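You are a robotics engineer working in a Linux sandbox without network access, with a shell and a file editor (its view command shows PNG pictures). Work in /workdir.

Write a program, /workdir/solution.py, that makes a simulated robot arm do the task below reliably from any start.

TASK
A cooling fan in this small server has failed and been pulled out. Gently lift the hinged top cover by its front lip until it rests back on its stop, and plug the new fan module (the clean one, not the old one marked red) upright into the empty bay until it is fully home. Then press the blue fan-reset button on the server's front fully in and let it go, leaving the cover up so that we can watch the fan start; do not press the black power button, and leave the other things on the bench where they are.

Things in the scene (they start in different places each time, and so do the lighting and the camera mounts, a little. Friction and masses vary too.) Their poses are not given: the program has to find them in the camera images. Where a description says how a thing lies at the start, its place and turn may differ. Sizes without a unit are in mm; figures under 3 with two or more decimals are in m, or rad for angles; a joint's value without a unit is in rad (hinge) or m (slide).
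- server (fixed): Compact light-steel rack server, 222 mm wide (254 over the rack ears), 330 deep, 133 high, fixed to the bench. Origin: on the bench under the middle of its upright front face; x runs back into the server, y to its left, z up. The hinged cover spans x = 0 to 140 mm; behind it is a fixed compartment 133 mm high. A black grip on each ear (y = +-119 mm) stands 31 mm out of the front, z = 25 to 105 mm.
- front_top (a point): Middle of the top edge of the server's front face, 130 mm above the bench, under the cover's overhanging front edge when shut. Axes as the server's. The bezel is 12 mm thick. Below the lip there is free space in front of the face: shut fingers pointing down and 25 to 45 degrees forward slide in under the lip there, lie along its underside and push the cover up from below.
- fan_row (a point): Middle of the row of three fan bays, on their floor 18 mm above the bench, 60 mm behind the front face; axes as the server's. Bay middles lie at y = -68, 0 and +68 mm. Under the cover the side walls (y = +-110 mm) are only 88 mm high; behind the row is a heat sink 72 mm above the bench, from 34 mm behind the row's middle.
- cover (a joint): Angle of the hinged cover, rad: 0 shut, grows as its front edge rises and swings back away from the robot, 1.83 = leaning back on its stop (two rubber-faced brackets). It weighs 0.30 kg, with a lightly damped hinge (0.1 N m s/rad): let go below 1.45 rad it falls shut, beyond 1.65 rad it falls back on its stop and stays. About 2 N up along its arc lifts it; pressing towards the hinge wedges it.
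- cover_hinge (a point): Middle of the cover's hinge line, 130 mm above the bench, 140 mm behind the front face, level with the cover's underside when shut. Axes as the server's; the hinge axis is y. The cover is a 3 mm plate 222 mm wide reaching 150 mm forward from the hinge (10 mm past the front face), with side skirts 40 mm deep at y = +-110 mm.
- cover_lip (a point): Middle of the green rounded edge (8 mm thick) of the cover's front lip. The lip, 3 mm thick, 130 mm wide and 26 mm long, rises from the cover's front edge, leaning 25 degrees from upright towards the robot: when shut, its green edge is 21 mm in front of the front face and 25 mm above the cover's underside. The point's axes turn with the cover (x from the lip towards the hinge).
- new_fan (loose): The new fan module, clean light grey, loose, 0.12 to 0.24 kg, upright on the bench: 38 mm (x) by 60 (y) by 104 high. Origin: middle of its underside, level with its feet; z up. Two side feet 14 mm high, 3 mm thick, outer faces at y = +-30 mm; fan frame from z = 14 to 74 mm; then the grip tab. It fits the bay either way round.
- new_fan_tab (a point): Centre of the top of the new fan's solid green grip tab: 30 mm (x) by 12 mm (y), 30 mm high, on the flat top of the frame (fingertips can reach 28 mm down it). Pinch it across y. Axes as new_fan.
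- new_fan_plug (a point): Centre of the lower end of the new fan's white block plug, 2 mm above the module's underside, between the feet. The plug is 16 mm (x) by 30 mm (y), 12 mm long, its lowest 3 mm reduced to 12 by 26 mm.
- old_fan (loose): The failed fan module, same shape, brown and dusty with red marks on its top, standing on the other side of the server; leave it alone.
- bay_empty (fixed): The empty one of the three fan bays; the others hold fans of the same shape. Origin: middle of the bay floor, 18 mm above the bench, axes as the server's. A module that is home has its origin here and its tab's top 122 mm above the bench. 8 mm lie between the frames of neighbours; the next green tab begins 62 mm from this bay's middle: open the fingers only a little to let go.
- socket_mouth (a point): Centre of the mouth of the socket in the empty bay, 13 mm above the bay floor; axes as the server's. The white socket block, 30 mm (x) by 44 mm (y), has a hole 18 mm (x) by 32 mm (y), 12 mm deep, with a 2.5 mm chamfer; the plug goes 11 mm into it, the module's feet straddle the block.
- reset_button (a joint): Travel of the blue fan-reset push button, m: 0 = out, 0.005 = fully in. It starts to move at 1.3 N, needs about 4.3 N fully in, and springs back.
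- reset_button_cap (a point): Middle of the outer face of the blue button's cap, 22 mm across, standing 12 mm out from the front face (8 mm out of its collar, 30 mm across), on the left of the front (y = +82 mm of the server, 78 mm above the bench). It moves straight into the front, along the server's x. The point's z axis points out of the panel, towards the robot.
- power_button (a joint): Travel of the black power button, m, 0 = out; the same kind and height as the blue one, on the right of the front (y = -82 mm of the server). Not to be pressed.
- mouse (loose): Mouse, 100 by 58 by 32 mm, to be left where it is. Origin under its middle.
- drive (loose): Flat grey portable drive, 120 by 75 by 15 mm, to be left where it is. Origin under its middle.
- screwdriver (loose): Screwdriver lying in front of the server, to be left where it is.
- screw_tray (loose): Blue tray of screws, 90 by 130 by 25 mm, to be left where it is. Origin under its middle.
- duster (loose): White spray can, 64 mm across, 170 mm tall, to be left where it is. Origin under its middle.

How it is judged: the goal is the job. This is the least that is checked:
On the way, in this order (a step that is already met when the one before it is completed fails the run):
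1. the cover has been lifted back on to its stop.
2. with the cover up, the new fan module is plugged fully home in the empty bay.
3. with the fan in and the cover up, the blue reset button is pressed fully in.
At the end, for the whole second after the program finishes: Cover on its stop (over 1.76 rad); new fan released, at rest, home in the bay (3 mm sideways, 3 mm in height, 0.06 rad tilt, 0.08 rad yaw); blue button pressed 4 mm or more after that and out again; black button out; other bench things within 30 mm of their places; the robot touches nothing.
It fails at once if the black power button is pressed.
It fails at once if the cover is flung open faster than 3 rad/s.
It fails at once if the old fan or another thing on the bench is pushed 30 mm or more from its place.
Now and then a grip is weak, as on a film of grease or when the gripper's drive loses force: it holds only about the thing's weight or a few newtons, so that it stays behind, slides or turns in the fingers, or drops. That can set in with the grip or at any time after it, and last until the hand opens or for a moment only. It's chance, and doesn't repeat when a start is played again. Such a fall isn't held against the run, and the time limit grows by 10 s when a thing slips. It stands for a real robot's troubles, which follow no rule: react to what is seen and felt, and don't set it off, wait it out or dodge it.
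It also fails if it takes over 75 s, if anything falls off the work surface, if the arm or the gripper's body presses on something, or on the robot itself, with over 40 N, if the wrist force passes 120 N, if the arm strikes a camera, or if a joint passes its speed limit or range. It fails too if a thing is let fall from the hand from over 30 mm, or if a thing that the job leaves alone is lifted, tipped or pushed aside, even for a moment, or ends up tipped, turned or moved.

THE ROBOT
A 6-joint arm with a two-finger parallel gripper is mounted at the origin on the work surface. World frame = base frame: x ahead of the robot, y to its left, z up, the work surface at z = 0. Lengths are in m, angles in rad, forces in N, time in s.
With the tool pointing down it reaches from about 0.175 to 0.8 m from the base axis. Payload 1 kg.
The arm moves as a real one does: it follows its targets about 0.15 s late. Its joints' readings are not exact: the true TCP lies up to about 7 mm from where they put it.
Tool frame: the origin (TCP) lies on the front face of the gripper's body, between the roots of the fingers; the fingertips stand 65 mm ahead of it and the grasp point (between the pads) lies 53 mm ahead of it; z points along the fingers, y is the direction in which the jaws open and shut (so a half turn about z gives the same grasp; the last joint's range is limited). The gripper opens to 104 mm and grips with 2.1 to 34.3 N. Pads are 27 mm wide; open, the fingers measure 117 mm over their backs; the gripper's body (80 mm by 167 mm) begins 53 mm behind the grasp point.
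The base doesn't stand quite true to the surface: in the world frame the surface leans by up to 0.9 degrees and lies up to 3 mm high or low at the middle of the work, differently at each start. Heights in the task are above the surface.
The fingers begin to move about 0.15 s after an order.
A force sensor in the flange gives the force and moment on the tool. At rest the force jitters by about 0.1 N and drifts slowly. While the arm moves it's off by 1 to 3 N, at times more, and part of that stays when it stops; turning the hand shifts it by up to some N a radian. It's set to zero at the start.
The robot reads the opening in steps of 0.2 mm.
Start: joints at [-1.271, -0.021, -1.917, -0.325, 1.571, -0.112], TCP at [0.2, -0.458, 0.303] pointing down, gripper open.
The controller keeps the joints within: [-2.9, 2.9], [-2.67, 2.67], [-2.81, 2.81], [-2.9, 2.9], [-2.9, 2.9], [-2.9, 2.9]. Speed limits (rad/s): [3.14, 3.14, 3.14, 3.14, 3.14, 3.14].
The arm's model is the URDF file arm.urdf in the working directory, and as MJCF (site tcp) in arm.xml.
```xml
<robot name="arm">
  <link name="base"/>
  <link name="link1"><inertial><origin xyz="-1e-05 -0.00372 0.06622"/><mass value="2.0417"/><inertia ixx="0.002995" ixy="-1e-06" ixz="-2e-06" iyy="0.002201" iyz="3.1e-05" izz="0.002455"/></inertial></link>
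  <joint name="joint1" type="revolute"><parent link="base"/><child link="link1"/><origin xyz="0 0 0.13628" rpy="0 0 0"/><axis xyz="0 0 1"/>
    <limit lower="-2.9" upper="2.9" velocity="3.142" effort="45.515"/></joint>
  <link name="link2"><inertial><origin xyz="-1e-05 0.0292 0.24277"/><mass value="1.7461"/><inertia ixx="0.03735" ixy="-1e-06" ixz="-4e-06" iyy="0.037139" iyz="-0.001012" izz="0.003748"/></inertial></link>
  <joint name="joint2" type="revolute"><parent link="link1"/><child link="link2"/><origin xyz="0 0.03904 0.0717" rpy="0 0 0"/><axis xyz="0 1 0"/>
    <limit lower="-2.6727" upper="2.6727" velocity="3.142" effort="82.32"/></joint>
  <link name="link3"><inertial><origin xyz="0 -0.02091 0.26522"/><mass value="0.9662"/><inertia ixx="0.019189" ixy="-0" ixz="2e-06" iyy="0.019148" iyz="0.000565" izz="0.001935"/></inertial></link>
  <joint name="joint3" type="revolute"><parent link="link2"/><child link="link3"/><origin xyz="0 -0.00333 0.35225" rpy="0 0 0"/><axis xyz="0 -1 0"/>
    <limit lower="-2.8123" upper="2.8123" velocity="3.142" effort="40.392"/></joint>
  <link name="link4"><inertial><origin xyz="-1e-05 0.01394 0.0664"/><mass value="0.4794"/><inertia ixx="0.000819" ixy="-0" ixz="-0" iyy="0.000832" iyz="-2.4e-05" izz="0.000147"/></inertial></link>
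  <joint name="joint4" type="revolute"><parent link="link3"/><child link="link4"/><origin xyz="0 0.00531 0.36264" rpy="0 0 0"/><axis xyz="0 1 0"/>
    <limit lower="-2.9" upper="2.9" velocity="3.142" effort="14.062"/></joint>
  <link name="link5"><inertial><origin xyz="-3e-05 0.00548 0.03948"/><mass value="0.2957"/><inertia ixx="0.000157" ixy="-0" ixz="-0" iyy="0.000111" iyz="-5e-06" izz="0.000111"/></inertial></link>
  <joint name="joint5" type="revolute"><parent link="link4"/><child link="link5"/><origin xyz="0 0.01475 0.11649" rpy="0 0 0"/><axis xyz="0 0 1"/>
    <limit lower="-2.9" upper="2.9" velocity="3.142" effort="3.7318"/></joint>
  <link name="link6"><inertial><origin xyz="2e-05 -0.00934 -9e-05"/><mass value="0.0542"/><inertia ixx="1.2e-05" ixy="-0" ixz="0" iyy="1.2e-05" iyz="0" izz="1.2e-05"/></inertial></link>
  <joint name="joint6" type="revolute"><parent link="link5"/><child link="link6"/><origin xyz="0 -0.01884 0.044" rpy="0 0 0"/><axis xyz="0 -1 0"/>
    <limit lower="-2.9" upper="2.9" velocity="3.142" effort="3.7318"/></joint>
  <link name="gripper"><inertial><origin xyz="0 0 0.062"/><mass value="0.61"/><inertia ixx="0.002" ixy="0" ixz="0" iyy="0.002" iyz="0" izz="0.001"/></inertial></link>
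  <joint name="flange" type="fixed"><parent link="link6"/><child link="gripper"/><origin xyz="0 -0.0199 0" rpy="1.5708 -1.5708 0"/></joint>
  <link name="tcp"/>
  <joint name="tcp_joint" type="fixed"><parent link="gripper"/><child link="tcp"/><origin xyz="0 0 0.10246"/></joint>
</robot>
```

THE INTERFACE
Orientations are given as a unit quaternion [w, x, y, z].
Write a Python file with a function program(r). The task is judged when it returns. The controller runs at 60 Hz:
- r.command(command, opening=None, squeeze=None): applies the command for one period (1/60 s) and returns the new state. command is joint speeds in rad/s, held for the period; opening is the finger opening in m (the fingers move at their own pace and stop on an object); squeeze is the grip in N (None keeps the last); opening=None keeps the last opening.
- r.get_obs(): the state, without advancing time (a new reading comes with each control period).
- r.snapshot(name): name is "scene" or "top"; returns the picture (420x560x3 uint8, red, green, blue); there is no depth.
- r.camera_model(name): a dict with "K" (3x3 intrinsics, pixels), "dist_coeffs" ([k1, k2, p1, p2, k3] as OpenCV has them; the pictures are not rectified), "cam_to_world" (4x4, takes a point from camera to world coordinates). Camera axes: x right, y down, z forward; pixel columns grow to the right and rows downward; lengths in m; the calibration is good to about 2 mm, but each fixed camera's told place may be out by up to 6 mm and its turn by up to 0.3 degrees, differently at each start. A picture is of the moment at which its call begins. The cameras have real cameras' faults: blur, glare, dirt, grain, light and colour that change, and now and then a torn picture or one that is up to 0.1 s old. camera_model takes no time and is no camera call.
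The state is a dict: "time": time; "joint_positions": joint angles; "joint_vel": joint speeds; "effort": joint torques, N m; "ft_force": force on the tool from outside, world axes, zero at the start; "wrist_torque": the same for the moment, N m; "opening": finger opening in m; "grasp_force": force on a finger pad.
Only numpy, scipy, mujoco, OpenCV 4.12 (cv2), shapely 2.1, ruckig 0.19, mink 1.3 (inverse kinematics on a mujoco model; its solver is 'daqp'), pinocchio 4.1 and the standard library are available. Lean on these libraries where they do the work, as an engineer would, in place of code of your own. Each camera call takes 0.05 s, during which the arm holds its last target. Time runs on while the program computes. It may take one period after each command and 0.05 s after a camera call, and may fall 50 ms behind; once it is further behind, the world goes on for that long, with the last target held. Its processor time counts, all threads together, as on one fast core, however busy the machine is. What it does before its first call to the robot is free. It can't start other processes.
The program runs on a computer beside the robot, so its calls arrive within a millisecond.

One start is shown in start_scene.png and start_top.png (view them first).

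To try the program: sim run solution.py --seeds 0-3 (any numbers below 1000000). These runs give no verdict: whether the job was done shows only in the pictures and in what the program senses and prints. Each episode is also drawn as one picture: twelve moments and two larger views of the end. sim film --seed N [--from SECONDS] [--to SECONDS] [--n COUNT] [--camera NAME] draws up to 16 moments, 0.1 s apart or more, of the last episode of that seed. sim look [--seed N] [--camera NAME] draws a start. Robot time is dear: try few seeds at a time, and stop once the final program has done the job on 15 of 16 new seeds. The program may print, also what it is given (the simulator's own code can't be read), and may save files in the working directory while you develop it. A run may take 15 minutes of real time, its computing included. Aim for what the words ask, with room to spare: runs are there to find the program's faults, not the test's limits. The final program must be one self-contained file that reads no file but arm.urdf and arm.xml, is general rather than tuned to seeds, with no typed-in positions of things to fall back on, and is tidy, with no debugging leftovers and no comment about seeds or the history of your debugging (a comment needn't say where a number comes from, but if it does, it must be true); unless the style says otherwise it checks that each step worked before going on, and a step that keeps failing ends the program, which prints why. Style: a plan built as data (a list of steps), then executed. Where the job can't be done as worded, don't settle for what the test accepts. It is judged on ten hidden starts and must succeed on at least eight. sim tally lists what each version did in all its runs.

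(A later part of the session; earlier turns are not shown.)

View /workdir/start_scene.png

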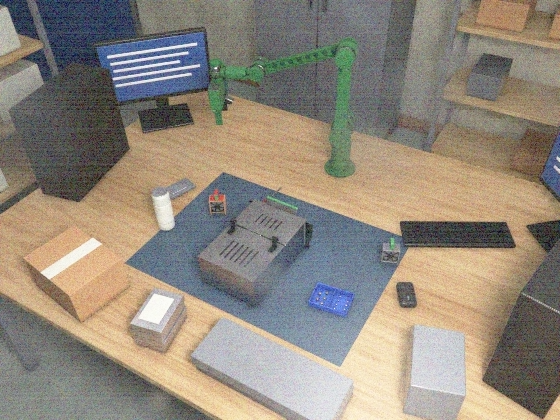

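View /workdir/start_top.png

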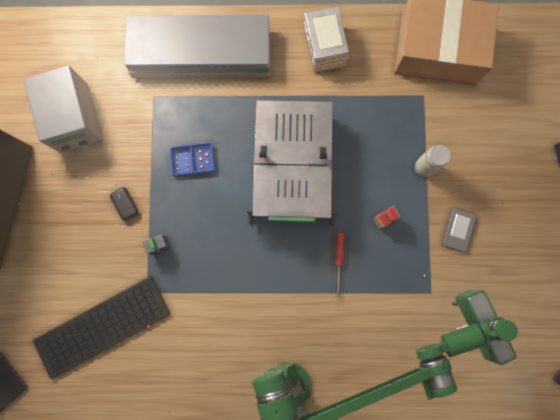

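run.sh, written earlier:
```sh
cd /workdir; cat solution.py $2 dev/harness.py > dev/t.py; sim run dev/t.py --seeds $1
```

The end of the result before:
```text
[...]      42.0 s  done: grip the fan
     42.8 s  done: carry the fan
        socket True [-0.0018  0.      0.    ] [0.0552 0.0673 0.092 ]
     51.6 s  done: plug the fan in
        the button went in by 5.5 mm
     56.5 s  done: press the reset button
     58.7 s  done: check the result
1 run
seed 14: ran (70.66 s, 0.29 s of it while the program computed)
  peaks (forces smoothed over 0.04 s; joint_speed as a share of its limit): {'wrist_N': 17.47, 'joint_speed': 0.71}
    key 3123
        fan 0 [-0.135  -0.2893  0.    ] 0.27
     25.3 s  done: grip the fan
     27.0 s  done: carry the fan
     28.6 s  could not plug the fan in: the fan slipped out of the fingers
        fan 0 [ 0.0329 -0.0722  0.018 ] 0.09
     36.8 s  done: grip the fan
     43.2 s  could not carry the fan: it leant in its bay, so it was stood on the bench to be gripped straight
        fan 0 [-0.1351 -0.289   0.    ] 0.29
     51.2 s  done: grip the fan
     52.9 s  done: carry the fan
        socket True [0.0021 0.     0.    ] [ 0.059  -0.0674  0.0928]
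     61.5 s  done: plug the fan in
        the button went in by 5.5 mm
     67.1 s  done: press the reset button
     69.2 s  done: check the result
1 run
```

```bash
cd /workdir; sed -n '15,50p;/^class Job/,$p' solution.py; python - <<'E'
import ast,re
s=open('solution.py').read();t=ast.parse(s)
names={n.name for n in ast.walk(t) if isinstance(n,(ast.FunctionDef,ast.ClassDef))}|{n.id for n in ast.walk(t) if isinstance(n,ast.Name)}
print([n for n in names if len(re.findall(r'\b%s\b'%n,s))==1 and n not in dir(__builtins__)])
E
```

```text
from scipy import ndimage, optimize
from scipy.special import expit

UP = np.array([0.0, 0.0, 1.0])

# Arm and gripper
DT = 1 / 60
LAG_TICKS = 8                # the joints follow their targets this many periods late
TRIM_RATES = np.array([0.004, 0.03, 0.03, 0.03, 0.006, 0.02])   # slow where a joint floats in its play
TIP = 0.065                  # TCP to fingertips
FLANGE_TO_TIP = 0.167
PAD_HALF_WIDTH = 0.0135
SHUT_HALF_THICKNESS = 0.0073
FIRM, LIGHT, LOOSE = 34.0, 10.0, 2.5           # grips
PARK = np.array([0.25, 0.0, 0.29, 0.0, 0.0])   # near the base, out of the top camera's way
TRAVEL_HEIGHT = 0.23         # fingertips pass over everything but the raised cover
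LIFT_TILT, PRESS_TILT = np.radians(45), np.radians(35)

# Server, in its own frame
HALF_WIDTH, DEPTH, HEIGHT, BEZEL = 0.111, 0.330, 0.133, 0.012
HINGE = np.array([0.140, 0.0, 0.130])
COVER_LENGTH, COVER_STOP = 0.150, 1.83
LIP_FROM_HINGE = np.linspace((-0.161, -0.06, 0.025), (-0.161, 0.06, 0.025), 20)
BAY_X, BAY_YS, BAY_FLOOR, FAN_GAP = 0.060, (-0.068, 0.0, 0.068), 0.018, 0.008
SKIRT_CLEAR_X = 0.078        # any further back, the gripper's body nears the raised cover's skirts
BUTTON_Y, BUTTON_Z, BUTTON_OUT, BUTTON_TRAVEL = 0.082, 0.078, -0.012, 0.005

# Fan module, in its own frame
FAN_HALF_DEPTH, FRAME_TOP, TAB_TOP, TAB_THICKNESS = 0.019, 0.074, 0.104, 0.012
TAB_GRIP = 0.094             # where along its length a fan that lies is pinched
CARRY_HEIGHT = 0.150         # of its underside, to clear the bezel and the other tabs
HOME_MARGIN = 0.003          # a plug caught on the socket's mouth stands at least 5.5 mm proud

GREEN_LEVELS = (0.11, 0.06, 0.2)   # thresholds for ordinary light, for glare and for greenish light


class Job:
    """The steps of the plan, and what they have found out so far."""

    def __init__(self, robot):
        self.robot, self.arm = robot, Arm(robot)
        self.seen_server = None      # where the camera has the server
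        self.server = None           # where the arm has it
        self.bay = None              # index of the empty bay
        self.empty_green = None      # how green that bay looked while empty
        self.fan, self.rest = None, UPRIGHT
        self.first_place = None      # where the fan stood at first, so known to be free

    @property
    def bay_y(self):
        return BAY_YS[self.bay]

    def look(self):
        """Get out of the top camera's way and take a picture."""
        self.arm.rise(TRAVEL_HEIGHT)
        self.arm.move(PARK)
        self.arm.hold(0.1)
        return View(self.robot, "top")

    # The server and its cover

    def find_server(self):
        self.seen_server = see_server(View(self.robot, "top"))

    def feel_server(self):
        """Touch the server's top, its right side and its front."""
        arm = self.arm

        def correct(axis, sign, expected, what):
            direction = self.server.axes[:, axis]
            contact = arm.touch(sign * direction, 0.05)
            require(contact is not None, f"did not feel the server's {what}")
            error = (contact - expected[:3]) @ direction
            require(abs(error) < 0.025, f"felt the server's {what} too far from where it was seen")
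            self.server = self.server.shifted(error * direction)

        if self.server is not None:
            arm.shift(-0.04 * self.server.axes[:, 0])       # out from under the lip
        self.server = self.seen_server
        arm.fingers(0.0)
        arm.rise(TRAVEL_HEIGHT)
        arm.move(self.server.pose(BAY_X, 0, TRAVEL_HEIGHT), blend=0.05)
        arm.move(self.server.pose(BAY_X, 0, HEIGHT + 0.022))
        correct(2, -1, self.server.pose(0, 0, HEIGHT), "top")

        side = -HALF_WIDTH - SHUT_HALF_THICKNESS
        arm.move(self.server.pose(BAY_X, 0, HEIGHT + 0.015), blend=0.008)
        arm.move(self.server.pose(BAY_X, side - 0.025, HEIGHT + 0.015), blend=0.005)
        arm.move(self.server.pose(BAY_X, side - 0.025, HEIGHT - 0.012))
        correct(1, 1, self.server.pose(0, side, 0), "side")

        arm.move(self.server.pose(BAY_X, side - 0.008, 0.19), blend=0.02)
        arm.move(self.server.pose(-0.08, -0.03, 0.19, LIFT_TILT / 2), blend=0.025)
        arm.move(self.server.edge_pose(-0.06, 0, 0.125, LIFT_TILT), blend=0.015)
        arm.move(self.server.edge_pose(-0.024, 0, 0.113, LIFT_TILT))
        correct(0, 1, self.server.edge_pose(0, 0, 0, LIFT_TILT), "front")

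    def cover_pose(self, angle):
        """Hand pose that props the cover at this angle, the fingertips just under the lip's root.

        The fingers go deeper only once the cover is well up: earlier, their drag would wedge it.
        """
        depth = np.interp(angle, (0.0, 0.6, 1.3), (0.0115, 0.0100, 0.0160))
        slope = max(angle, np.pi / 2 - LIFT_TILT)
        point = HINGE + rot_y(angle) @ (-COVER_LENGTH, 0, 0) + rot_y(slope) @ (depth, 0, 0)
        return self.server.edge_pose(*point, LIFT_TILT)

    def lift_cover(self):
        """Follow the lip's arc to just short of the stop, on to which the cover then settles."""
        arm = self.arm
        first, last, seconds = -0.04, COVER_STOP - 0.06, 4.5
        if np.linalg.norm(arm.pose - self.cover_pose(first)) > 0.05:
            arm.move(self.server.edge_pose(-0.06, 0, 0.125, LIFT_TILT), blend=0.015)
        arm.move(self.cover_pose(first), speed=0.08)
        arm.tare(0.25)
        for s in np.linspace(0, 1, round(seconds / DT)):
            eased = s - 0.8 * np.sin(2 * np.pi * s) / (2 * np.pi)
            arm.tick(self.cover_pose(first + (last - first) * eased), trim=False)
            if np.linalg.norm(arm.load()[:3]) > 20:
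                break
        arm.hold(0.3, trim=False)
        arm.shift(self.server.axes @ (-0.07, 0, 0.02), blend=0.04)
        self.check_cover(self.look())

    def check_cover(self, view):
        angle = see_cover_angle(view, self.seen_server)
        require(angle > COVER_STOP - 0.1, f"the cover stands at {angle:.2f} rad, not on its stop")

    def find_bay(self):
        green = see_tabs(self.look(), self.seen_server)
        least, second = np.sort(green)[:2]
        require(second > 0.04 and second - least > 0.04, "cannot tell which bay is empty")
        self.bay, self.empty_green = np.argmin(green), least

    # Taking hold of the fan

    def fan_lost(self):
        return self.arm.state["opening"] < TAB_THICKNESS / 2

    def grip_weak(self):
        return self.arm.state["grasp_force"] < 0.85 * FIRM

    def pinch(self, width):
        """Shut the fingers on the tab; if the grip feels weak, let go and take it afresh."""
        arm = self.arm
        for _ in range(3):
            arm.fingers(0.0)
            arm.hold(0.6, trim=False)
            held = abs(arm.state["opening"] - width) < 0.003
            if held and not self.grip_weak():
                return
            print("the grip feels weak" if held else "the fingers missed the tab")
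            self.let_go()
            require(held, "the tab is not between the fingers")
        raise StepFailed("the grip stays weak")

    def let_go(self):
        self.arm.fingers(self.arm.state["opening"] + 0.018, LIGHT)
        self.arm.hold(0.4, trim=False)

    def carry(self, pose, **options):
        require(not self.arm.move(pose, until=self.fan_lost, **options), "the fan slipped out of the fingers")

    def find_fan(self):
        """At first it stands on the bench; after a slip it may lie there, or be in its bay."""
        view = self.look()
        tab = see_loose_tab(view, self.seen_server, self.bay_y)
        if over_server(self.seen_server, tab.centre):
            top = view.on_plane(view.project(tab.centre), BAY_FLOOR + TAB_TOP)[0]
            x, y, _ = self.seen_server.to_local(top)
            place = self.seen_server.to_world((min(x, SKIRT_CLEAR_X), y, BAY_FLOOR))
            self.rest, seen = UPRIGHT, Frame(place, self.seen_server.yaw)
        else:
            standing = self.first_place is None or see_standing(View(self.robot, "scene"), tab)
            self.rest, seen = fit_fan(view, tab, [UPRIGHT] if standing else [UPRIGHT, ON_FACE, ON_SIDE])
        self.fan = seen.shifted(self.server.origin - self.seen_server.origin)
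        self.first_place = self.first_place or self.fan

    def stand_fan_up(self):
        """If the fan lies, pinch its tab from above and turn the hand level to stand it where it was."""
        if self.rest is UPRIGHT:
            return
        arm, radial = self.arm, bearing(self.fan.origin)
        yaw = np.clip(nearest_angle(self.fan.yaw + np.pi, radial, 2 * np.pi), radial - 2.7, radial + 2.7)
        lying = Frame(self.fan.origin, yaw)
        arm.fingers(self.rest.tab_width + 0.024)
        arm.move(lying.pose(0, 0, TRAVEL_HEIGHT))
        arm.tare(0.2)
        blocked = arm.move(lying.pose(0, 0, 0.03), speed=0.1, until=lambda: arm.load()[2] > 6)
        bench = None if blocked else arm.touch(-UP, 0.045, back=self.rest.tab_height - 0.012)
        require(bench is not None and lying.to_local(bench)[2] < 0.012, "the fingers cannot get to the tab")
        self.pinch(self.rest.tab_width)

        # The hand comes to lie across the arm's reach, on the side away from the server.
        place = self.first_place.origin
        outward = np.sign(self.server.to_local(place)[1])
        standing = Frame(place, bearing(place) + outward * np.pi / 2)
        self.carry(lying.pose(0, 0, TRAVEL_HEIGHT), speed=0.3, blend=0.03)
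        self.carry(standing.pose(0, 0, TRAVEL_HEIGHT), speed=0.3)
        self.carry(standing.pose(0, 0, TAB_GRIP + 0.025, -np.pi / 2))
        bench = arm.touch(-UP, 0.05, back=0.001, felt=lambda: arm.load()[2] > 4)
        self.let_go()
        require(bench is not None, "the fan's feet did not meet the bench")
        self.find_fan()
        require(self.rest is UPRIGHT, "the fan is still lying")

    def grip_fan(self):
        """Lower the fingers astride the tab until they feel the frame, then pinch."""
        arm = self.arm
        arm.fingers(0.036)
        arm.move(self.fan.pose(0, 0, TRAVEL_HEIGHT), blend=0.04)
        in_bay = over_server(self.server, self.fan.origin)     # it may stand on the socket's rim
        arm.move(self.fan.pose(0, 0, TAB_TOP + (0.03 if in_bay else 0.015)))
        contact = arm.touch(-UP, 0.075, back=0.0015)
        require(contact is not None and abs(self.fan.to_local(contact)[2] - FRAME_TOP) < 0.022,
                "the fingers did not come down on the fan's frame")
        arm.hold(0.1, trim=False)
        self.pinch(TAB_THICKNESS)

    def carry_fan(self):
        """Lift the fan and take it over its bay, unless the grip weakens or is askew."""
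        arm, start = self.arm, self.arm.pose
        if over_server(self.server, start[:3]) and abs(self.server.to_local(start[:3])[0] - BAY_X) > 0.012:
            self.return_to_bench()
            raise StepFailed("it leant in its bay, so it was stood on the bench to be gripped straight")
        over_bay = self.server.pose(BAY_X - 0.012, self.bay_y, CARRY_HEIGHT + FRAME_TOP)
        if arm.rise(over_bay[2], speed=0.3, blend=0.015, until=self.grip_weak):
            self.put_down(start)
            raise StepFailed("the grip went weak, so the fan was put back")
        self.carry(over_bay, speed=0.35, blend=0.005)

    # Setting it down and plugging it in

    def give_way(self):
        """Level velocity that eases the side force on the fan's lower end."""
        force = self.arm.side_force(FRAME_TOP)
        return np.clip(0.002 * (force - np.clip(force, -0.3, 0.3)), -0.008, 0.008)

    def press_down(self):
        """Lower the fan lightly, then loosen the grip and press on its frame with the fingertips.

        That undoes any sliding of the tab in the fingers. Returns the fingertips' place.
        """
        arm = self.arm
        arm.push(-UP, 6, 0.05, self.give_way)
        require(not self.fan_lost(), "the fan slipped out of the fingers")
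        arm.fingers(0.0, LOOSE)
        arm.push(-UP, 10, 0.04, self.give_way)
        return arm.tip()

    def put_down(self, standing):
        """Stand the fan down and let go; `standing` is the hand's pose once it is down."""
        self.carry(np.r_[standing[:2], min(self.arm.pose[2], standing[2] + 0.025), standing[3:]], speed=0.25)
        self.arm.tare(0.25)
        self.press_down()
        self.arm.unload(-UP, 2.5, self.give_way)
        self.let_go()

    def return_to_bench(self):
        above = self.first_place.pose(0, 0, CARRY_HEIGHT + FRAME_TOP + 0.01)
        self.carry(np.r_[self.arm.pose[:2], above[2], self.arm.pose[3:]], speed=0.2, blend=0.015)
        self.carry(above, speed=0.35, blend=0.01)
        self.put_down(self.first_place.pose(0, 0, FRAME_TOP))

    def feel_gap(self, direction, gap, underside):
        """Touch what stands `gap` from the bay with the fan's lower end, at this height.

        Returns how far the hand must shift along `direction` to make up for how the fan sits in it.
        """
        arm = self.arm
        centred = self.server.pose(BAY_X, self.bay_y, underside + FRAME_TOP)
        self.carry(centred + np.r_[direction * max(gap - 0.014, 0), 0, 0], speed=0.15)
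        contact = arm.touch(direction, 0.025, speed=0.012,
                            felt=lambda: arm.side_force(FRAME_TOP) @ direction < -0.7 or self.fan_lost())
        require(not self.fan_lost(), "the fan slipped out of the fingers")
        return np.zeros(3) if contact is None else direction * ((contact - centred[:3]) @ direction - gap)

    def try_socket(self, offset):
        """Lower the plug into the socket. True if the fan is home, else it is lifted clear again."""
        arm, seated = self.arm, BAY_FLOOR + FRAME_TOP
        self.carry(self.server.shifted(offset).pose(BAY_X, self.bay_y, seated + 0.04), speed=0.2)
        arm.settle()
        arm.tare(0.15)
        arm.shift(-0.026 * UP, speed=0.03, blend=0.002, until=lambda: arm.load()[2] > 4)
        home = abs(self.server.to_local(self.press_down())[2] - seated) < HOME_MARGIN
        arm.fingers(0.0, LOOSE if home else FIRM)
        arm.unload(-UP, 2.5, self.give_way)
        if not home:
            self.carry(arm.pose + np.r_[0.04 * UP, 0, 0], speed=0.06, blend=0.015, trim=False)
        return home

    def plug_fan(self):
        """Line the fan up by the bezel's inside, and if the plug then catches, by a neighbour too."""
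        forward, left = self.server.axes[:, 0], self.server.axes[:, 1]
        bezel = (-forward, BAY_X - BEZEL - FAN_HALF_DEPTH, 0.110)
        neighbour = (-left if self.bay_y > 0 else left, FAN_GAP, 0.070)
        for references in ([bezel], [bezel, neighbour]):
            if self.try_socket(sum(self.feel_gap(*reference) for reference in references)):
                self.let_go()
                self.arm.rise(0.19, speed=0.2)
                return
            print("the plug caught on the socket")
        self.return_to_bench()
        raise StepFailed("the plug does not go in, so the fan was stood on the bench to be gripped anew")

    # The button

    def press_button(self):
        """Push the blue cap with the fingertips' edge until it stops, having felt it travel."""
        arm, forward = self.arm, self.server.axes[:, 0]
        arm.fingers(0.0)
        if over_server(self.server, arm.pose[:3]):
            arm.move(self.server.edge_pose(-0.06, BUTTON_Y, 0.19, PRESS_TILT), blend=0.03)
        arm.move(self.server.edge_pose(-0.035, BUTTON_Y, BUTTON_Z, PRESS_TILT), blend=0.01)
        arm.move(self.server.edge_pose(BUTTON_OUT - 0.006, BUTTON_Y, BUTTON_Z, PRESS_TILT))
        arm.tare()
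        arm.shift(0.012 * forward, speed=0.012, until=lambda: arm.state["grasp_force"] > 0.2)
        met = arm.tip()
        stopped = arm.push(forward, 8, 0.02)
        travel = (arm.tip() - met) @ forward
        arm.shift(-0.04 * forward, speed=0.1, blend=0.01, trim=False)
        require(stopped and travel > 0.85 * BUTTON_TRAVEL, f"the button went in by {1000 * travel:.1f} mm")

    def check_result(self):
        view = self.look()
        self.check_cover(view)
        require(see_tabs(view, self.seen_server)[self.bay] > self.empty_green + 0.04,
                "the new fan's tab does not show in its bay")


# A step raises StepFailed unless it worked. The plan then goes on from `retry_from` (by default the
# step itself), until the step has used up its tries.
Step = namedtuple("Step", "name action tries retry_from", defaults=(None,))

PLAN = [
    Step("find the server", Job.find_server, 4),
    Step("feel the server", Job.feel_server, 2),
    Step("lift the cover", Job.lift_cover, 3),
    Step("find the empty bay", Job.find_bay, 4),
    Step("find the new fan", Job.find_fan, 4),
    Step("have the fan upright", Job.stand_fan_up, 2, "find the new fan"),
    Step("grip the fan", Job.grip_fan, 3, "find the new fan"),
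    Step("carry the fan", Job.carry_fan, 4, "find the new fan"),
    Step("plug the fan in", Job.plug_fan, 3, "find the new fan"),
    Step("press the reset button", Job.press_button, 3),
    Step("check the result", Job.check_result, 2),
]


def program(r):
    job, failures = Job(r), Counter()
    names = [step.name for step in PLAN]
    index = 0
    while index < len(PLAN):
        step = PLAN[index]
        try:
            step.action(job)
        except StepFailed as why:
            failures[step.name] += 1
            print(f"{r.get_obs()['time']:5.1f} s  could not {step.name}: {why}")
            if failures[step.name] >= step.tries:
                print(f"Giving up: could not {step.name} in {step.tries} tries.")
                return
            index = names.index(step.retry_from or step.name)
        else:
            print(f"{r.get_obs()['time']:5.1f} s  done: {step.name}")
            index += 1
['program']
```

```bash
cd /workdir; sim run solution.py --seeds 300-307 | tee dev/final1.txt | grep -v 'done: [fghlp]\|done: carry\|printed\|drawn'
```

```text
seed 300: ran (45.13 s, 0.07 s of it while the program computed)
  peaks (forces smoothed over 0.04 s; joint_speed as a share of its limit): {'wrist_N': 14.69, 'joint_speed': 0.71}
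     43.8 s  done: check the result
seed 301: ran (44.95 s, 0.1 s of it while the program computed)
  peaks (forces smoothed over 0.04 s; joint_speed as a share of its limit): {'wrist_N': 14.77, 'joint_speed': 0.71}
     43.6 s  done: check the result
seed 302: ran (45.28 s, 0.15 s of it while the program computed)
  peaks (forces smoothed over 0.04 s; joint_speed as a share of its limit): {'wrist_N': 16.12, 'joint_speed': 0.71}
     44.0 s  done: check the result
seed 303: ran (45.93 s, 0.07 s of it while the program computed)
  peaks (forces smoothed over 0.04 s; joint_speed as a share of its limit): {'wrist_N': 15.37, 'joint_speed': 0.71}
    the grip feels weak
     44.6 s  done: check the result
seed 304: ran (54.31 s, 0.09 s of it while the program computed)
  peaks (forces smoothed over 0.04 s; joint_speed as a share of its limit): {'wrist_N': 14.71, 'joint_speed': 0.71}
    the plug caught on the socket
     53.0 s  done: check the result
seed 305: ran (54.68 s, 0.17 s of it while the program computed)
  peaks (forces smoothed over 0.04 s; joint_speed as a share of its limit): {'wrist_N': 15.73, 'joint_speed': 0.71}
    the plug caught on the socket
     53.4 s  done: check the result
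seed 306: ran (89.17 s, 0.12 s of it while the program computed)
  peaks (forces smoothed over 0.04 s; joint_speed as a share of its limit): {'wrist_N': 14.99, 'joint_speed': 0.71}
    the plug caught on the socket
    the plug caught on the socket
     51.9 s  could not plug the fan in: the plug does not go in, so the fan was stood on the bench to be gripped anew
    the plug caught on the socket
     87.9 s  done: check the result
seed 307: ran (55.98 s, 0.11 s of it while the program computed)
  peaks (forces smoothed over 0.04 s; joint_speed as a share of its limit): {'wrist_N': 15.75, 'joint_speed': 0.71}
     28.1 s  could not carry the fan: the grip went weak, so the fan was put back
    the grip feels weak
     54.7 s  done: check the result
8 run
```

```bash
cd /workdir; bash dev/run.sh 304-306 | grep -v 'done: [fhlcp]\|drawn\|printed\|peaks'
```

```text
seed 304: ran (54.5 s, 0.27 s of it while the program computed)
    key 3034
        fan 0 [-0.0072 -0.307   0.    ] -0.39
     25.5 s  done: grip the fan
          push True 34.02 [0.0631 0.0674 0.1002] [2.2 0.2 7.2]
          push True 34.48 [0.0634 0.0675 0.1   ] [-0.5  0.3 10.4]
        socket False [0.0038 0.     0.    ] [0.0619 0.068  0.118 ]
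    the plug caught on the socket
          push True 44.09 [0.0632 0.0693 0.0927] [ 0.8 -0.2  6.6]
          push True 44.71 [0.0638 0.069  0.0924] [-0.9 -0.5 11.6]
        socket True [0.004  0.0008 0.    ] [0.0602 0.069  0.0937]
        the button went in by 5.4 mm
    seen [0.4933 0.0586 0.     0.0305] felt [0.4956 0.0498 0.0035 0.0305] fan [ 0.4978 -0.2573  0.0035 -0.3919] bay 2
seed 305: ran (54.42 s, 0.33 s of it while the program computed)
    key 3270
        fan 0 [-0.0197  0.2951  0.    ] -0.19
     25.4 s  done: grip the fan
          push True 33.55 [ 0.0602 -0.0005  0.0995] [ 1.9 -0.1  4.5]
          push True 34.15 [ 0.0604 -0.0004  0.0992] [-0.3  1.1 10.5]
        socket False [ 0.0001 -0.      0.    ] [ 0.0564 -0.0004  0.1145]
    the plug caught on the socket
          push True 43.90 [0.0603 0.0005 0.0921] [2.  0.2 5.5]
          push True 44.52 [ 0.0605 -0.0002  0.0918] [-1.6  0.2 11.3]
        socket True [0.0005 0.0008 0.    ] [0.0569 0.0001 0.0927]
        the button went in by 5.3 mm
    seen [0.5451 0.059  0.     0.0119] felt [0.5465 0.0489 0.0018 0.0119] fan [ 0.5233  0.3437  0.0018 -0.1854] bay 1
seed 306: ran (43.79 s, 0.19 s of it while the program computed)
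    key 3377
        fan 0 [-0.0904 -0.244   0.    ] -0.1
     25.2 s  done: grip the fan
          push True 33.33 [ 0.0624 -0.0675  0.0913] [ 0.1 -1.1  5. ]
          push True 34.05 [ 0.0624 -0.0679  0.0909] [-0.1 -0.8  9.5]
        socket True [ 0.0028 -0.      0.    ] [ 0.0594 -0.067   0.0923]
        the button went in by 5.3 mm
    seen [0.5278 0.0124 0.     0.0843] felt [0.5291 0.0046 0.0054 0.0843] fan [ 0.4596 -0.2461  0.0054 -0.1019] bay 0
3 run
```

```bash
cd /workdir; python - <<'E'
import pickle,numpy as np
np.set_printoptions(precision=2,suppress=True,linewidth=200)
for k,rs in(('3034',[(32.7,34.5),(42,44.1)]),('3270',[(32.3,34.2),(41.8,43.6)])):
    d=pickle.load(open('data/r%s.pkl'%k,'rb'));A=np.array([l[1:] for l in d['log']]);s=d['server'];c,n=np.cos(s[3]),np.sin(s[3]);R=np.array([[c,-n,0],[n,c,0],[0,0,1]])
    for a,b in rs:
        B=A[(A[:,0]>a)&(A[:,0]<b)][::4];print(k);print(np.c_[B[:,0],(B[:,1:4]-s[:3])@R*1e3,(B[:,6:9]-s[:3])@R*1e3,B[:,9:12]@R,B[:,12:15]@R,B[:,21]])
E
```

```text
3034
[[ 32.71  63.81  68.   105.27  63.71  67.97 106.9    0.9   -0.52   0.76  -0.01  -0.01  -0.     1.57]
 [ 32.77  63.81  68.   104.15  63.76  67.86 105.58   0.55  -0.14   0.2   -0.01   0.    -0.     1.57]
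 [ 32.84  63.81  68.   103.    63.81  67.79 104.42   1.19   0.39   0.55   0.    -0.02  -0.01   1.57]
 [ 32.91  63.81  68.   101.86  63.84  67.73 103.29   0.45  -0.25  -0.14  -0.    -0.    -0.     1.57]
 [ 32.98  63.81  68.   100.66  63.84  67.7  102.13   0.26  -0.02  -0.18  -0.     0.    -0.     1.57]
 [ 33.04  63.81  68.    99.49  63.84  67.67 100.97  -0.13   0.04   1.1    0.    -0.     0.     1.57]
 [ 33.11  63.8   68.    98.5   64.22  67.67 100.29   0.16  -0.7    2.93  -0.03   0.12  -0.01   1.57]
 [ 33.17  63.72  68.    98.01  64.73  67.67 100.13  -3.15   0.12   5.9   -0.06   0.71  -0.02   1.57]
 [ 33.24  63.28  67.99  98.23  64.88  67.71  99.96  -4.74   0.13   9.3   -0.13   1.27  -0.04   1.57]
 [ 33.31  62.75  67.96  98.91  64.87  67.72  99.89  -5.3    0.26  10.16  -0.13   1.38  -0.05   1.57]
 [ 33.38  62.22  67.92  99.83  64.81  67.71  99.85  -5.2    0.57  10.28  -0.13   1.28  -0.03   1.57]
 [ 33.44  61.7   67.89 100.55  64.56  67.67  99.93  -2.18   0.45   7.16  -0.07   0.59  -0.01   1.57]
 [ 33.51  61.51  67.9  100.6   64.28  67.63 100.13  -0.42   0.1    4.13  -0.01  -0.04   0.01   1.57]
 [ 33.58  61.54  67.9  100.21  63.8   67.56 100.22   0.73  -0.     4.37   0.    -0.21   0.03   1.57]
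 [ 33.64  61.62  67.89  99.93  63.41  67.48 100.23   0.82  -0.06   5.43   0.01  -0.24   0.02   1.57]
 [ 33.71  61.72  67.89  99.81  63.25  67.44 100.22   1.32   0.07   5.78   0.    -0.27   0.02   1.57]
 [ 33.77  61.84  67.89  99.77  63.21  67.44 100.21   1.78  -0.16   6.2    0.01  -0.33   0.01   1.57]
 [ 33.84  61.98  67.88  99.84  63.16  67.42 100.18   1.52   0.01   7.1    0.01  -0.28   0.01   1.57]
 [ 33.91  62.1   67.88 100.04  63.13  67.42 100.17   1.78   0.2    7.26   0.01  -0.34   0.01   1.57]
 [ 33.98  62.25  67.87 100.28  63.13  67.41 100.16   2.05   0.24   7.26   0.01  -0.38   0.01   1.57]
 [ 34.04  62.43  67.87 100.32  62.95  67.55 100.08   1.12   0.7    7.6    0.    -0.19   0.01   1.57]
 [ 34.11  62.52  67.87  99.83  62.91  67.46 100.12   1.11   0.68   7.71   0.01  -0.22   0.     1.57]
 [ 34.17  62.59  67.86  99.38  62.92  67.44 100.11   1.31   0.31   7.59   0.    -0.2    0.01   1.57]
 [ 34.24  62.67  67.86  98.9   62.91  67.44 100.11   1.34   0.73   7.44   0.    -0.2    0.02   1.57]
 [ 34.31  62.73  67.86  98.4   62.95  67.45 100.12   1.02   0.35   7.65  -0.    -0.1    0.     1.57]
 [ 34.38  62.73  67.86  98.    63.11  67.5  100.06   0.15   0.78   8.83  -0.02   0.09  -0.     1.57]
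 [ 34.44  62.71  67.86  97.82  63.34  67.51 100.02  -0.39   0.61  10.07  -0.02   0.18  -0.01   1.57]]
3034
[[ 42.01  64.03  68.83 110.34  63.96  68.5  113.45   0.33   0.81  -0.15   0.01  -0.    -0.     1.57]
 [ 42.08  64.03  68.83 108.34  63.97  68.63 111.45   0.04   0.15   0.41   0.01  -0.    -0.     1.57]
 [ 42.14  64.03  68.83 107.02  63.97  68.78 109.48  -0.14   0.19   0.43   0.01  -0.01  -0.     1.57]
 [ 42.21  64.03  68.83 105.94  63.9   68.91 107.67  -0.2    0.32   0.62   0.01  -0.01   0.     1.57]
 [ 42.27  64.03  68.83 104.84  63.9   69.02 106.25   0.36   0.05   0.73   0.    -0.01  -0.01   1.57]
 [ 42.34  64.03  68.83 103.79  63.93  69.09 105.07   0.42  -0.33   1.14   0.    -0.    -0.01   1.57]
 [ 42.41  64.03  68.83 102.75  63.93  69.14 103.95   0.43   0.1    0.29   0.     0.     0.     1.57]
 [ 42.48  64.03  68.83 101.61  63.94  69.18 102.89   0.16   0.37   0.45  -0.01  -0.01   0.01   1.57]
 [ 42.54  64.03  68.83 100.47  63.95  69.2  101.81  -0.16  -0.43   0.12  -0.01  -0.01   0.     1.57]
 [ 42.61  64.03  68.83  99.3   63.94  69.21 100.69  -0.31   0.24  -0.25   0.     0.     0.     1.57]
 [ 42.67  64.03  68.83  98.1   63.92  69.21  99.53  -0.35  -0.2    0.27   0.    -0.     0.     1.57]
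 [ 42.74  64.03  68.83  97.    63.91  69.21  98.36   0.61  -0.26   0.18  -0.01  -0.02  -0.     1.57]
 [ 42.81  64.03  68.83  95.84  63.89  69.22  97.19   0.48   0.28  -0.21   0.    -0.     0.     1.57]
 [ 42.88  64.03  68.83  94.65  63.9   69.22  96.06   0.36   0.11   0.23   0.01  -0.01   0.     1.57]
 [ 42.94  64.03  68.83  93.55  63.89  69.23  94.89   0.16  -0.14   0.74  -0.    -0.    -0.     1.57]
 [ 43.01  64.03  68.83  92.45  63.89  69.22  93.73   0.12   0.6    0.04   0.    -0.     0.01   1.57]
 [ 43.08  64.03  68.83  91.26  64.03  69.23  92.79  -1.79   0.42   2.06   0.01   0.12   0.02   1.57]
 [ 43.14  64.01  68.83  90.47  64.7   69.34  92.71  -3.56  -0.05   5.47  -0.01   0.62   0.01   1.57]
 [ 43.21  63.61  68.84  90.64  64.96  69.36  92.66  -6.34  -1.62  10.55  -0.1    1.52  -0.06   1.57]
 [ 43.27  63.08  68.81  91.63  64.97  69.35  92.63  -7.45  -1.87  12.51  -0.11   1.81  -0.07   1.57]
 [ 43.34  62.54  68.77  92.83  64.9   69.33  92.63  -6.3   -1.49  11.53  -0.08   1.57  -0.05   1.57]
 [ 43.41  62.02  68.77  93.64  64.63  69.31  92.66  -2.08  -0.71   5.91   0.05   0.55  -0.04   1.57]
 [ 43.48  61.88  68.79  93.43  64.26  69.32  92.71   0.87  -0.29   3.35   0.1   -0.13  -0.02   1.57]
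 [ 43.54  61.91  68.8   92.88  63.61  69.35  92.71   1.    -0.53   3.58   0.08  -0.16  -0.03   1.57]
 [ 43.61  61.96  68.8   92.42  63.31  69.36  92.69   0.93  -0.57   4.02   0.08  -0.19  -0.02   1.57]
 [ 43.67  62.03  68.82  92.06  63.24  69.32  92.68   0.97  -0.63   4.78   0.12  -0.23  -0.02   1.57]
 [ 43.74  62.12  68.86  91.88  63.23  69.28  92.65   0.99  -0.25   5.45   0.16  -0.22  -0.02   1.57]
 [ 43.81  62.19  68.91  91.83  63.23  69.28  92.65   0.91  -0.26   6.26   0.17  -0.17  -0.03   1.57]
 [ 43.88  62.24  68.97  91.9   63.24  69.31  92.66   0.84  -0.31   6.47   0.17  -0.14  -0.04   1.57]
 [ 43.94  62.28  69.02  92.01  63.24  69.3   92.66   0.76  -0.04   6.6    0.17  -0.13  -0.03   1.57]
 [ 44.01  62.31  69.08  92.12  63.24  69.3   92.66   0.77  -0.09   6.48   0.18  -0.14  -0.03   1.57]
 [ 44.08  62.34  69.13  92.22  63.24  69.31  92.66   0.9   -0.22   6.64   0.16  -0.14  -0.03   1.57]]
3270
[[ 32.32  60.12   0.   111.34  59.99   0.28 114.43   0.46   0.37   0.58   0.02  -0.02   0.     1.57]
 [ 32.38  60.12   0.   109.34  60.02   0.17 112.38  -0.34  -0.57  -0.05  -0.     0.     0.     1.57]
 [ 32.45  60.12   0.   107.54  60.06   0.05 110.41   0.1    0.01  -0.37   0.01  -0.01  -0.01   1.57]
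 [ 32.52  60.12   0.   106.34  60.06  -0.07 108.47   0.09  -0.47   0.18  -0.01   0.     0.01   1.57]
 [ 32.58  60.12   0.   105.17  60.04  -0.16 106.81   0.48  -0.32   0.78  -0.02  -0.01   0.01   1.57]
 [ 32.65  60.12   0.   104.05  60.07  -0.24 105.46   0.36   0.36   0.11  -0.01  -0.     0.01   1.57]
 [ 32.72  60.12   0.   102.89  60.11  -0.28 104.27   0.29   0.37   0.32  -0.    -0.     0.     1.57]
 [ 32.78  60.12   0.   101.82  60.13  -0.31 103.11   0.24   0.14   0.66  -0.01   0.     0.01   1.57]
 [ 32.85  60.12   0.   100.74  60.12  -0.33 101.96   0.11   0.54   0.18   0.01   0.    -0.     1.57]
 [ 32.92  60.12   0.    99.6   60.12  -0.34 100.85   0.61   0.37   0.65  -0.01  -0.01   0.01   1.57]
 [ 32.98  60.12   0.    98.48  60.12  -0.34  99.75  -0.16  -0.02   0.4   -0.    -0.     0.     1.57]
 [ 33.05  60.1    0.    97.66  60.74  -0.4   99.53  -0.39   0.25   3.56  -0.02   0.19  -0.     1.57]
 [ 33.12  60.03   0.    97.22  61.29  -0.46  99.46  -1.08   0.38   5.27  -0.02   0.36  -0.02   1.57]
 [ 33.18  59.78   0.    97.32  61.46  -0.46  99.36  -3.34   0.92   8.96  -0.01   0.92  -0.04   1.57]
 [ 33.25  59.29   0.01  97.93  61.47  -0.46  99.31  -4.38   0.65   9.81  -0.     1.07  -0.04   1.57]
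 [ 33.32  58.75   0.02  98.76  61.45  -0.45  99.28  -4.01   0.78  10.99  -0.01   1.11  -0.04   1.57]
 [ 33.38  58.27   0.02  99.61  61.26  -0.47  99.33  -1.88   0.22   8.2   -0.02   0.53  -0.02   1.57]
 [ 33.45  58.12   0.02  99.89  61.    -0.48  99.45   0.59   0.11   5.44  -0.03  -0.15   0.01   1.57]
 [ 33.52  58.18   0.02  99.7   60.5   -0.51  99.48   1.66   0.38   4.63  -0.02  -0.27   0.02   1.57]
 [ 33.58  58.29   0.02  99.03  59.96  -0.46  99.44   1.86  -0.22   5.31  -0.03  -0.23   0.03   1.57]
 [ 33.65  58.38   0.02  98.17  59.83  -0.46  99.42   2.27   0.18   6.5   -0.03  -0.28   0.04   1.57]
 [ 33.72  58.5    0.02  97.5   59.81  -0.45  99.39   2.4   -0.21   7.49  -0.05  -0.29   0.03   1.57]
 [ 33.78  58.6    0.02  97.03  59.83  -0.44  99.36   1.67  -0.28   7.72  -0.04  -0.18   0.03   1.57]
 [ 33.85  58.65   0.02  96.61  59.88  -0.42  99.35   1.34   0.19   8.14  -0.03  -0.06   0.03   1.57]
 [ 33.92  58.65   0.02  96.28  60.04  -0.39  99.31   0.98   0.79   8.52  -0.02   0.1    0.01   1.57]
 [ 33.98  58.62   0.02  96.06  60.24  -0.37  99.27   0.51   0.73   9.72  -0.03   0.18   0.02   1.57]
 [ 34.05  58.55   0.02  96.01  60.38  -0.37  99.25  -0.09   0.81  10.03  -0.01   0.26   0.     1.57]
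 [ 34.12  58.44   0.02  96.03  60.43  -0.37  99.22  -0.24   0.73  10.58  -0.02   0.29   0.02   1.57]
 [ 34.18  58.32   0.02  96.68  60.46  -0.44  99.24  -0.07   1.    10.95  -0.03   0.33   0.01   1.57]]
3270
[[ 41.82  60.47   0.82 124.84  62.15   1.16 132.73   0.86   0.21   0.68   0.    -0.02   0.01   1.57]
 [ 41.88  60.47   0.82 122.84  61.98   1.17 130.32   0.15   0.8    0.47   0.01  -0.    -0.     1.57]
 [ 41.95  60.47   0.82 120.84  61.37   1.18 127.03   0.86   0.74   0.47  -0.     0.     0.01   1.57]
 [ 42.02  60.47   0.82 118.84  60.83   1.19 123.77   1.05   0.01   0.44  -0.02  -0.01   0.02   1.57]
 [ 42.08  60.47   0.82 116.84  60.42   1.2  120.77   1.39   0.97   0.62  -0.    -0.01   0.03   1.57]
 [ 42.15  60.47   0.82 114.84  60.16   1.2  118.09   0.98   0.43   0.03  -0.    -0.01   0.02   1.57]
 [ 42.22  60.47   0.82 112.84  60.04   1.1  115.7    1.02   1.08   0.59   0.    -0.01   0.01   1.57]
 [ 42.28  60.47   0.82 110.84  60.     0.94 113.51  -0.14  -0.24   0.09  -0.02  -0.01  -0.     1.57]
 [ 42.35  60.47   0.82 108.84  60.01   0.8  111.47   1.07  -0.06   0.16  -0.01  -0.02   0.02   1.57]
 [ 42.42  60.47   0.82 107.24  60.05   0.67 109.51   0.41   0.63  -0.27   0.    -0.01   0.01   1.57]
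 [ 42.48  60.47   0.82 106.05  60.06   0.59 107.64   0.26   1.46   0.15   0.    -0.     0.01   1.57]
 [ 42.55  60.47   0.82 104.86  60.06   0.53 106.09   0.19   0.31   0.1    0.    -0.     0.01   1.57]
 [ 42.62  60.47   0.82 103.66  60.1    0.51 104.8    0.58   0.33  -0.12  -0.01  -0.01   0.     1.57]
 [ 42.68  60.47   0.82 102.49  60.12   0.48 103.57   0.28  -0.09   0.7   -0.02   0.     0.01   1.57]
 [ 42.75  60.47   0.82 101.42  60.13   0.47 102.36   0.36   0.12   0.96  -0.01  -0.    -0.     1.57]
 [ 42.82  60.47   0.82 100.38  60.11   0.45 101.19   0.88   0.17   0.79  -0.01  -0.01   0.01   1.57]
 [ 42.88  60.47   0.82  99.29  60.1    0.46 100.09   0.52   0.48   0.32  -0.    -0.01   0.01   1.57]
 [ 42.95  60.47   0.82  98.14  60.11   0.48  99.02   0.41   0.72  -0.71   0.04  -0.01   0.     1.57]
 [ 43.02  60.47   0.82  96.94  60.12   0.5   97.94   0.81   0.23  -0.8    0.05  -0.01   0.01   1.57]
 [ 43.08  60.47   0.82  95.74  60.11   0.51  96.77   1.12   0.02   0.09   0.05  -0.01   0.01   1.57]
 [ 43.15  60.47   0.82  94.54  60.09   0.53  95.58   0.97   0.91  -0.15   0.06  -0.01   0.02   1.57]
 [ 43.22  60.47   0.82  93.34  60.09   0.53  94.4    1.24   0.36   0.07   0.06  -0.01   0.02   1.57]
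 [ 43.28  60.47   0.82  92.14  60.08   0.53  93.19   0.59   0.1   -0.21   0.07  -0.     0.     1.57]
 [ 43.35  60.47   0.82  90.96  60.27   0.52  92.27   0.    -0.04   1.19   0.1    0.1    0.01   1.57]
 [ 43.42  60.46   0.84  90.13  61.03   0.51  92.19  -0.61  -0.23   4.01   0.11   0.16   0.03   1.57]
 [ 43.48  60.38   0.86  89.85  61.48   0.47  92.1   -2.97  -0.78   8.35   0.11   0.75   0.02   1.57]
 [ 43.55  59.93   0.89  90.46  61.57   0.46  92.08  -5.01  -0.87  10.43   0.14   1.27   0.01   1.57]]
```

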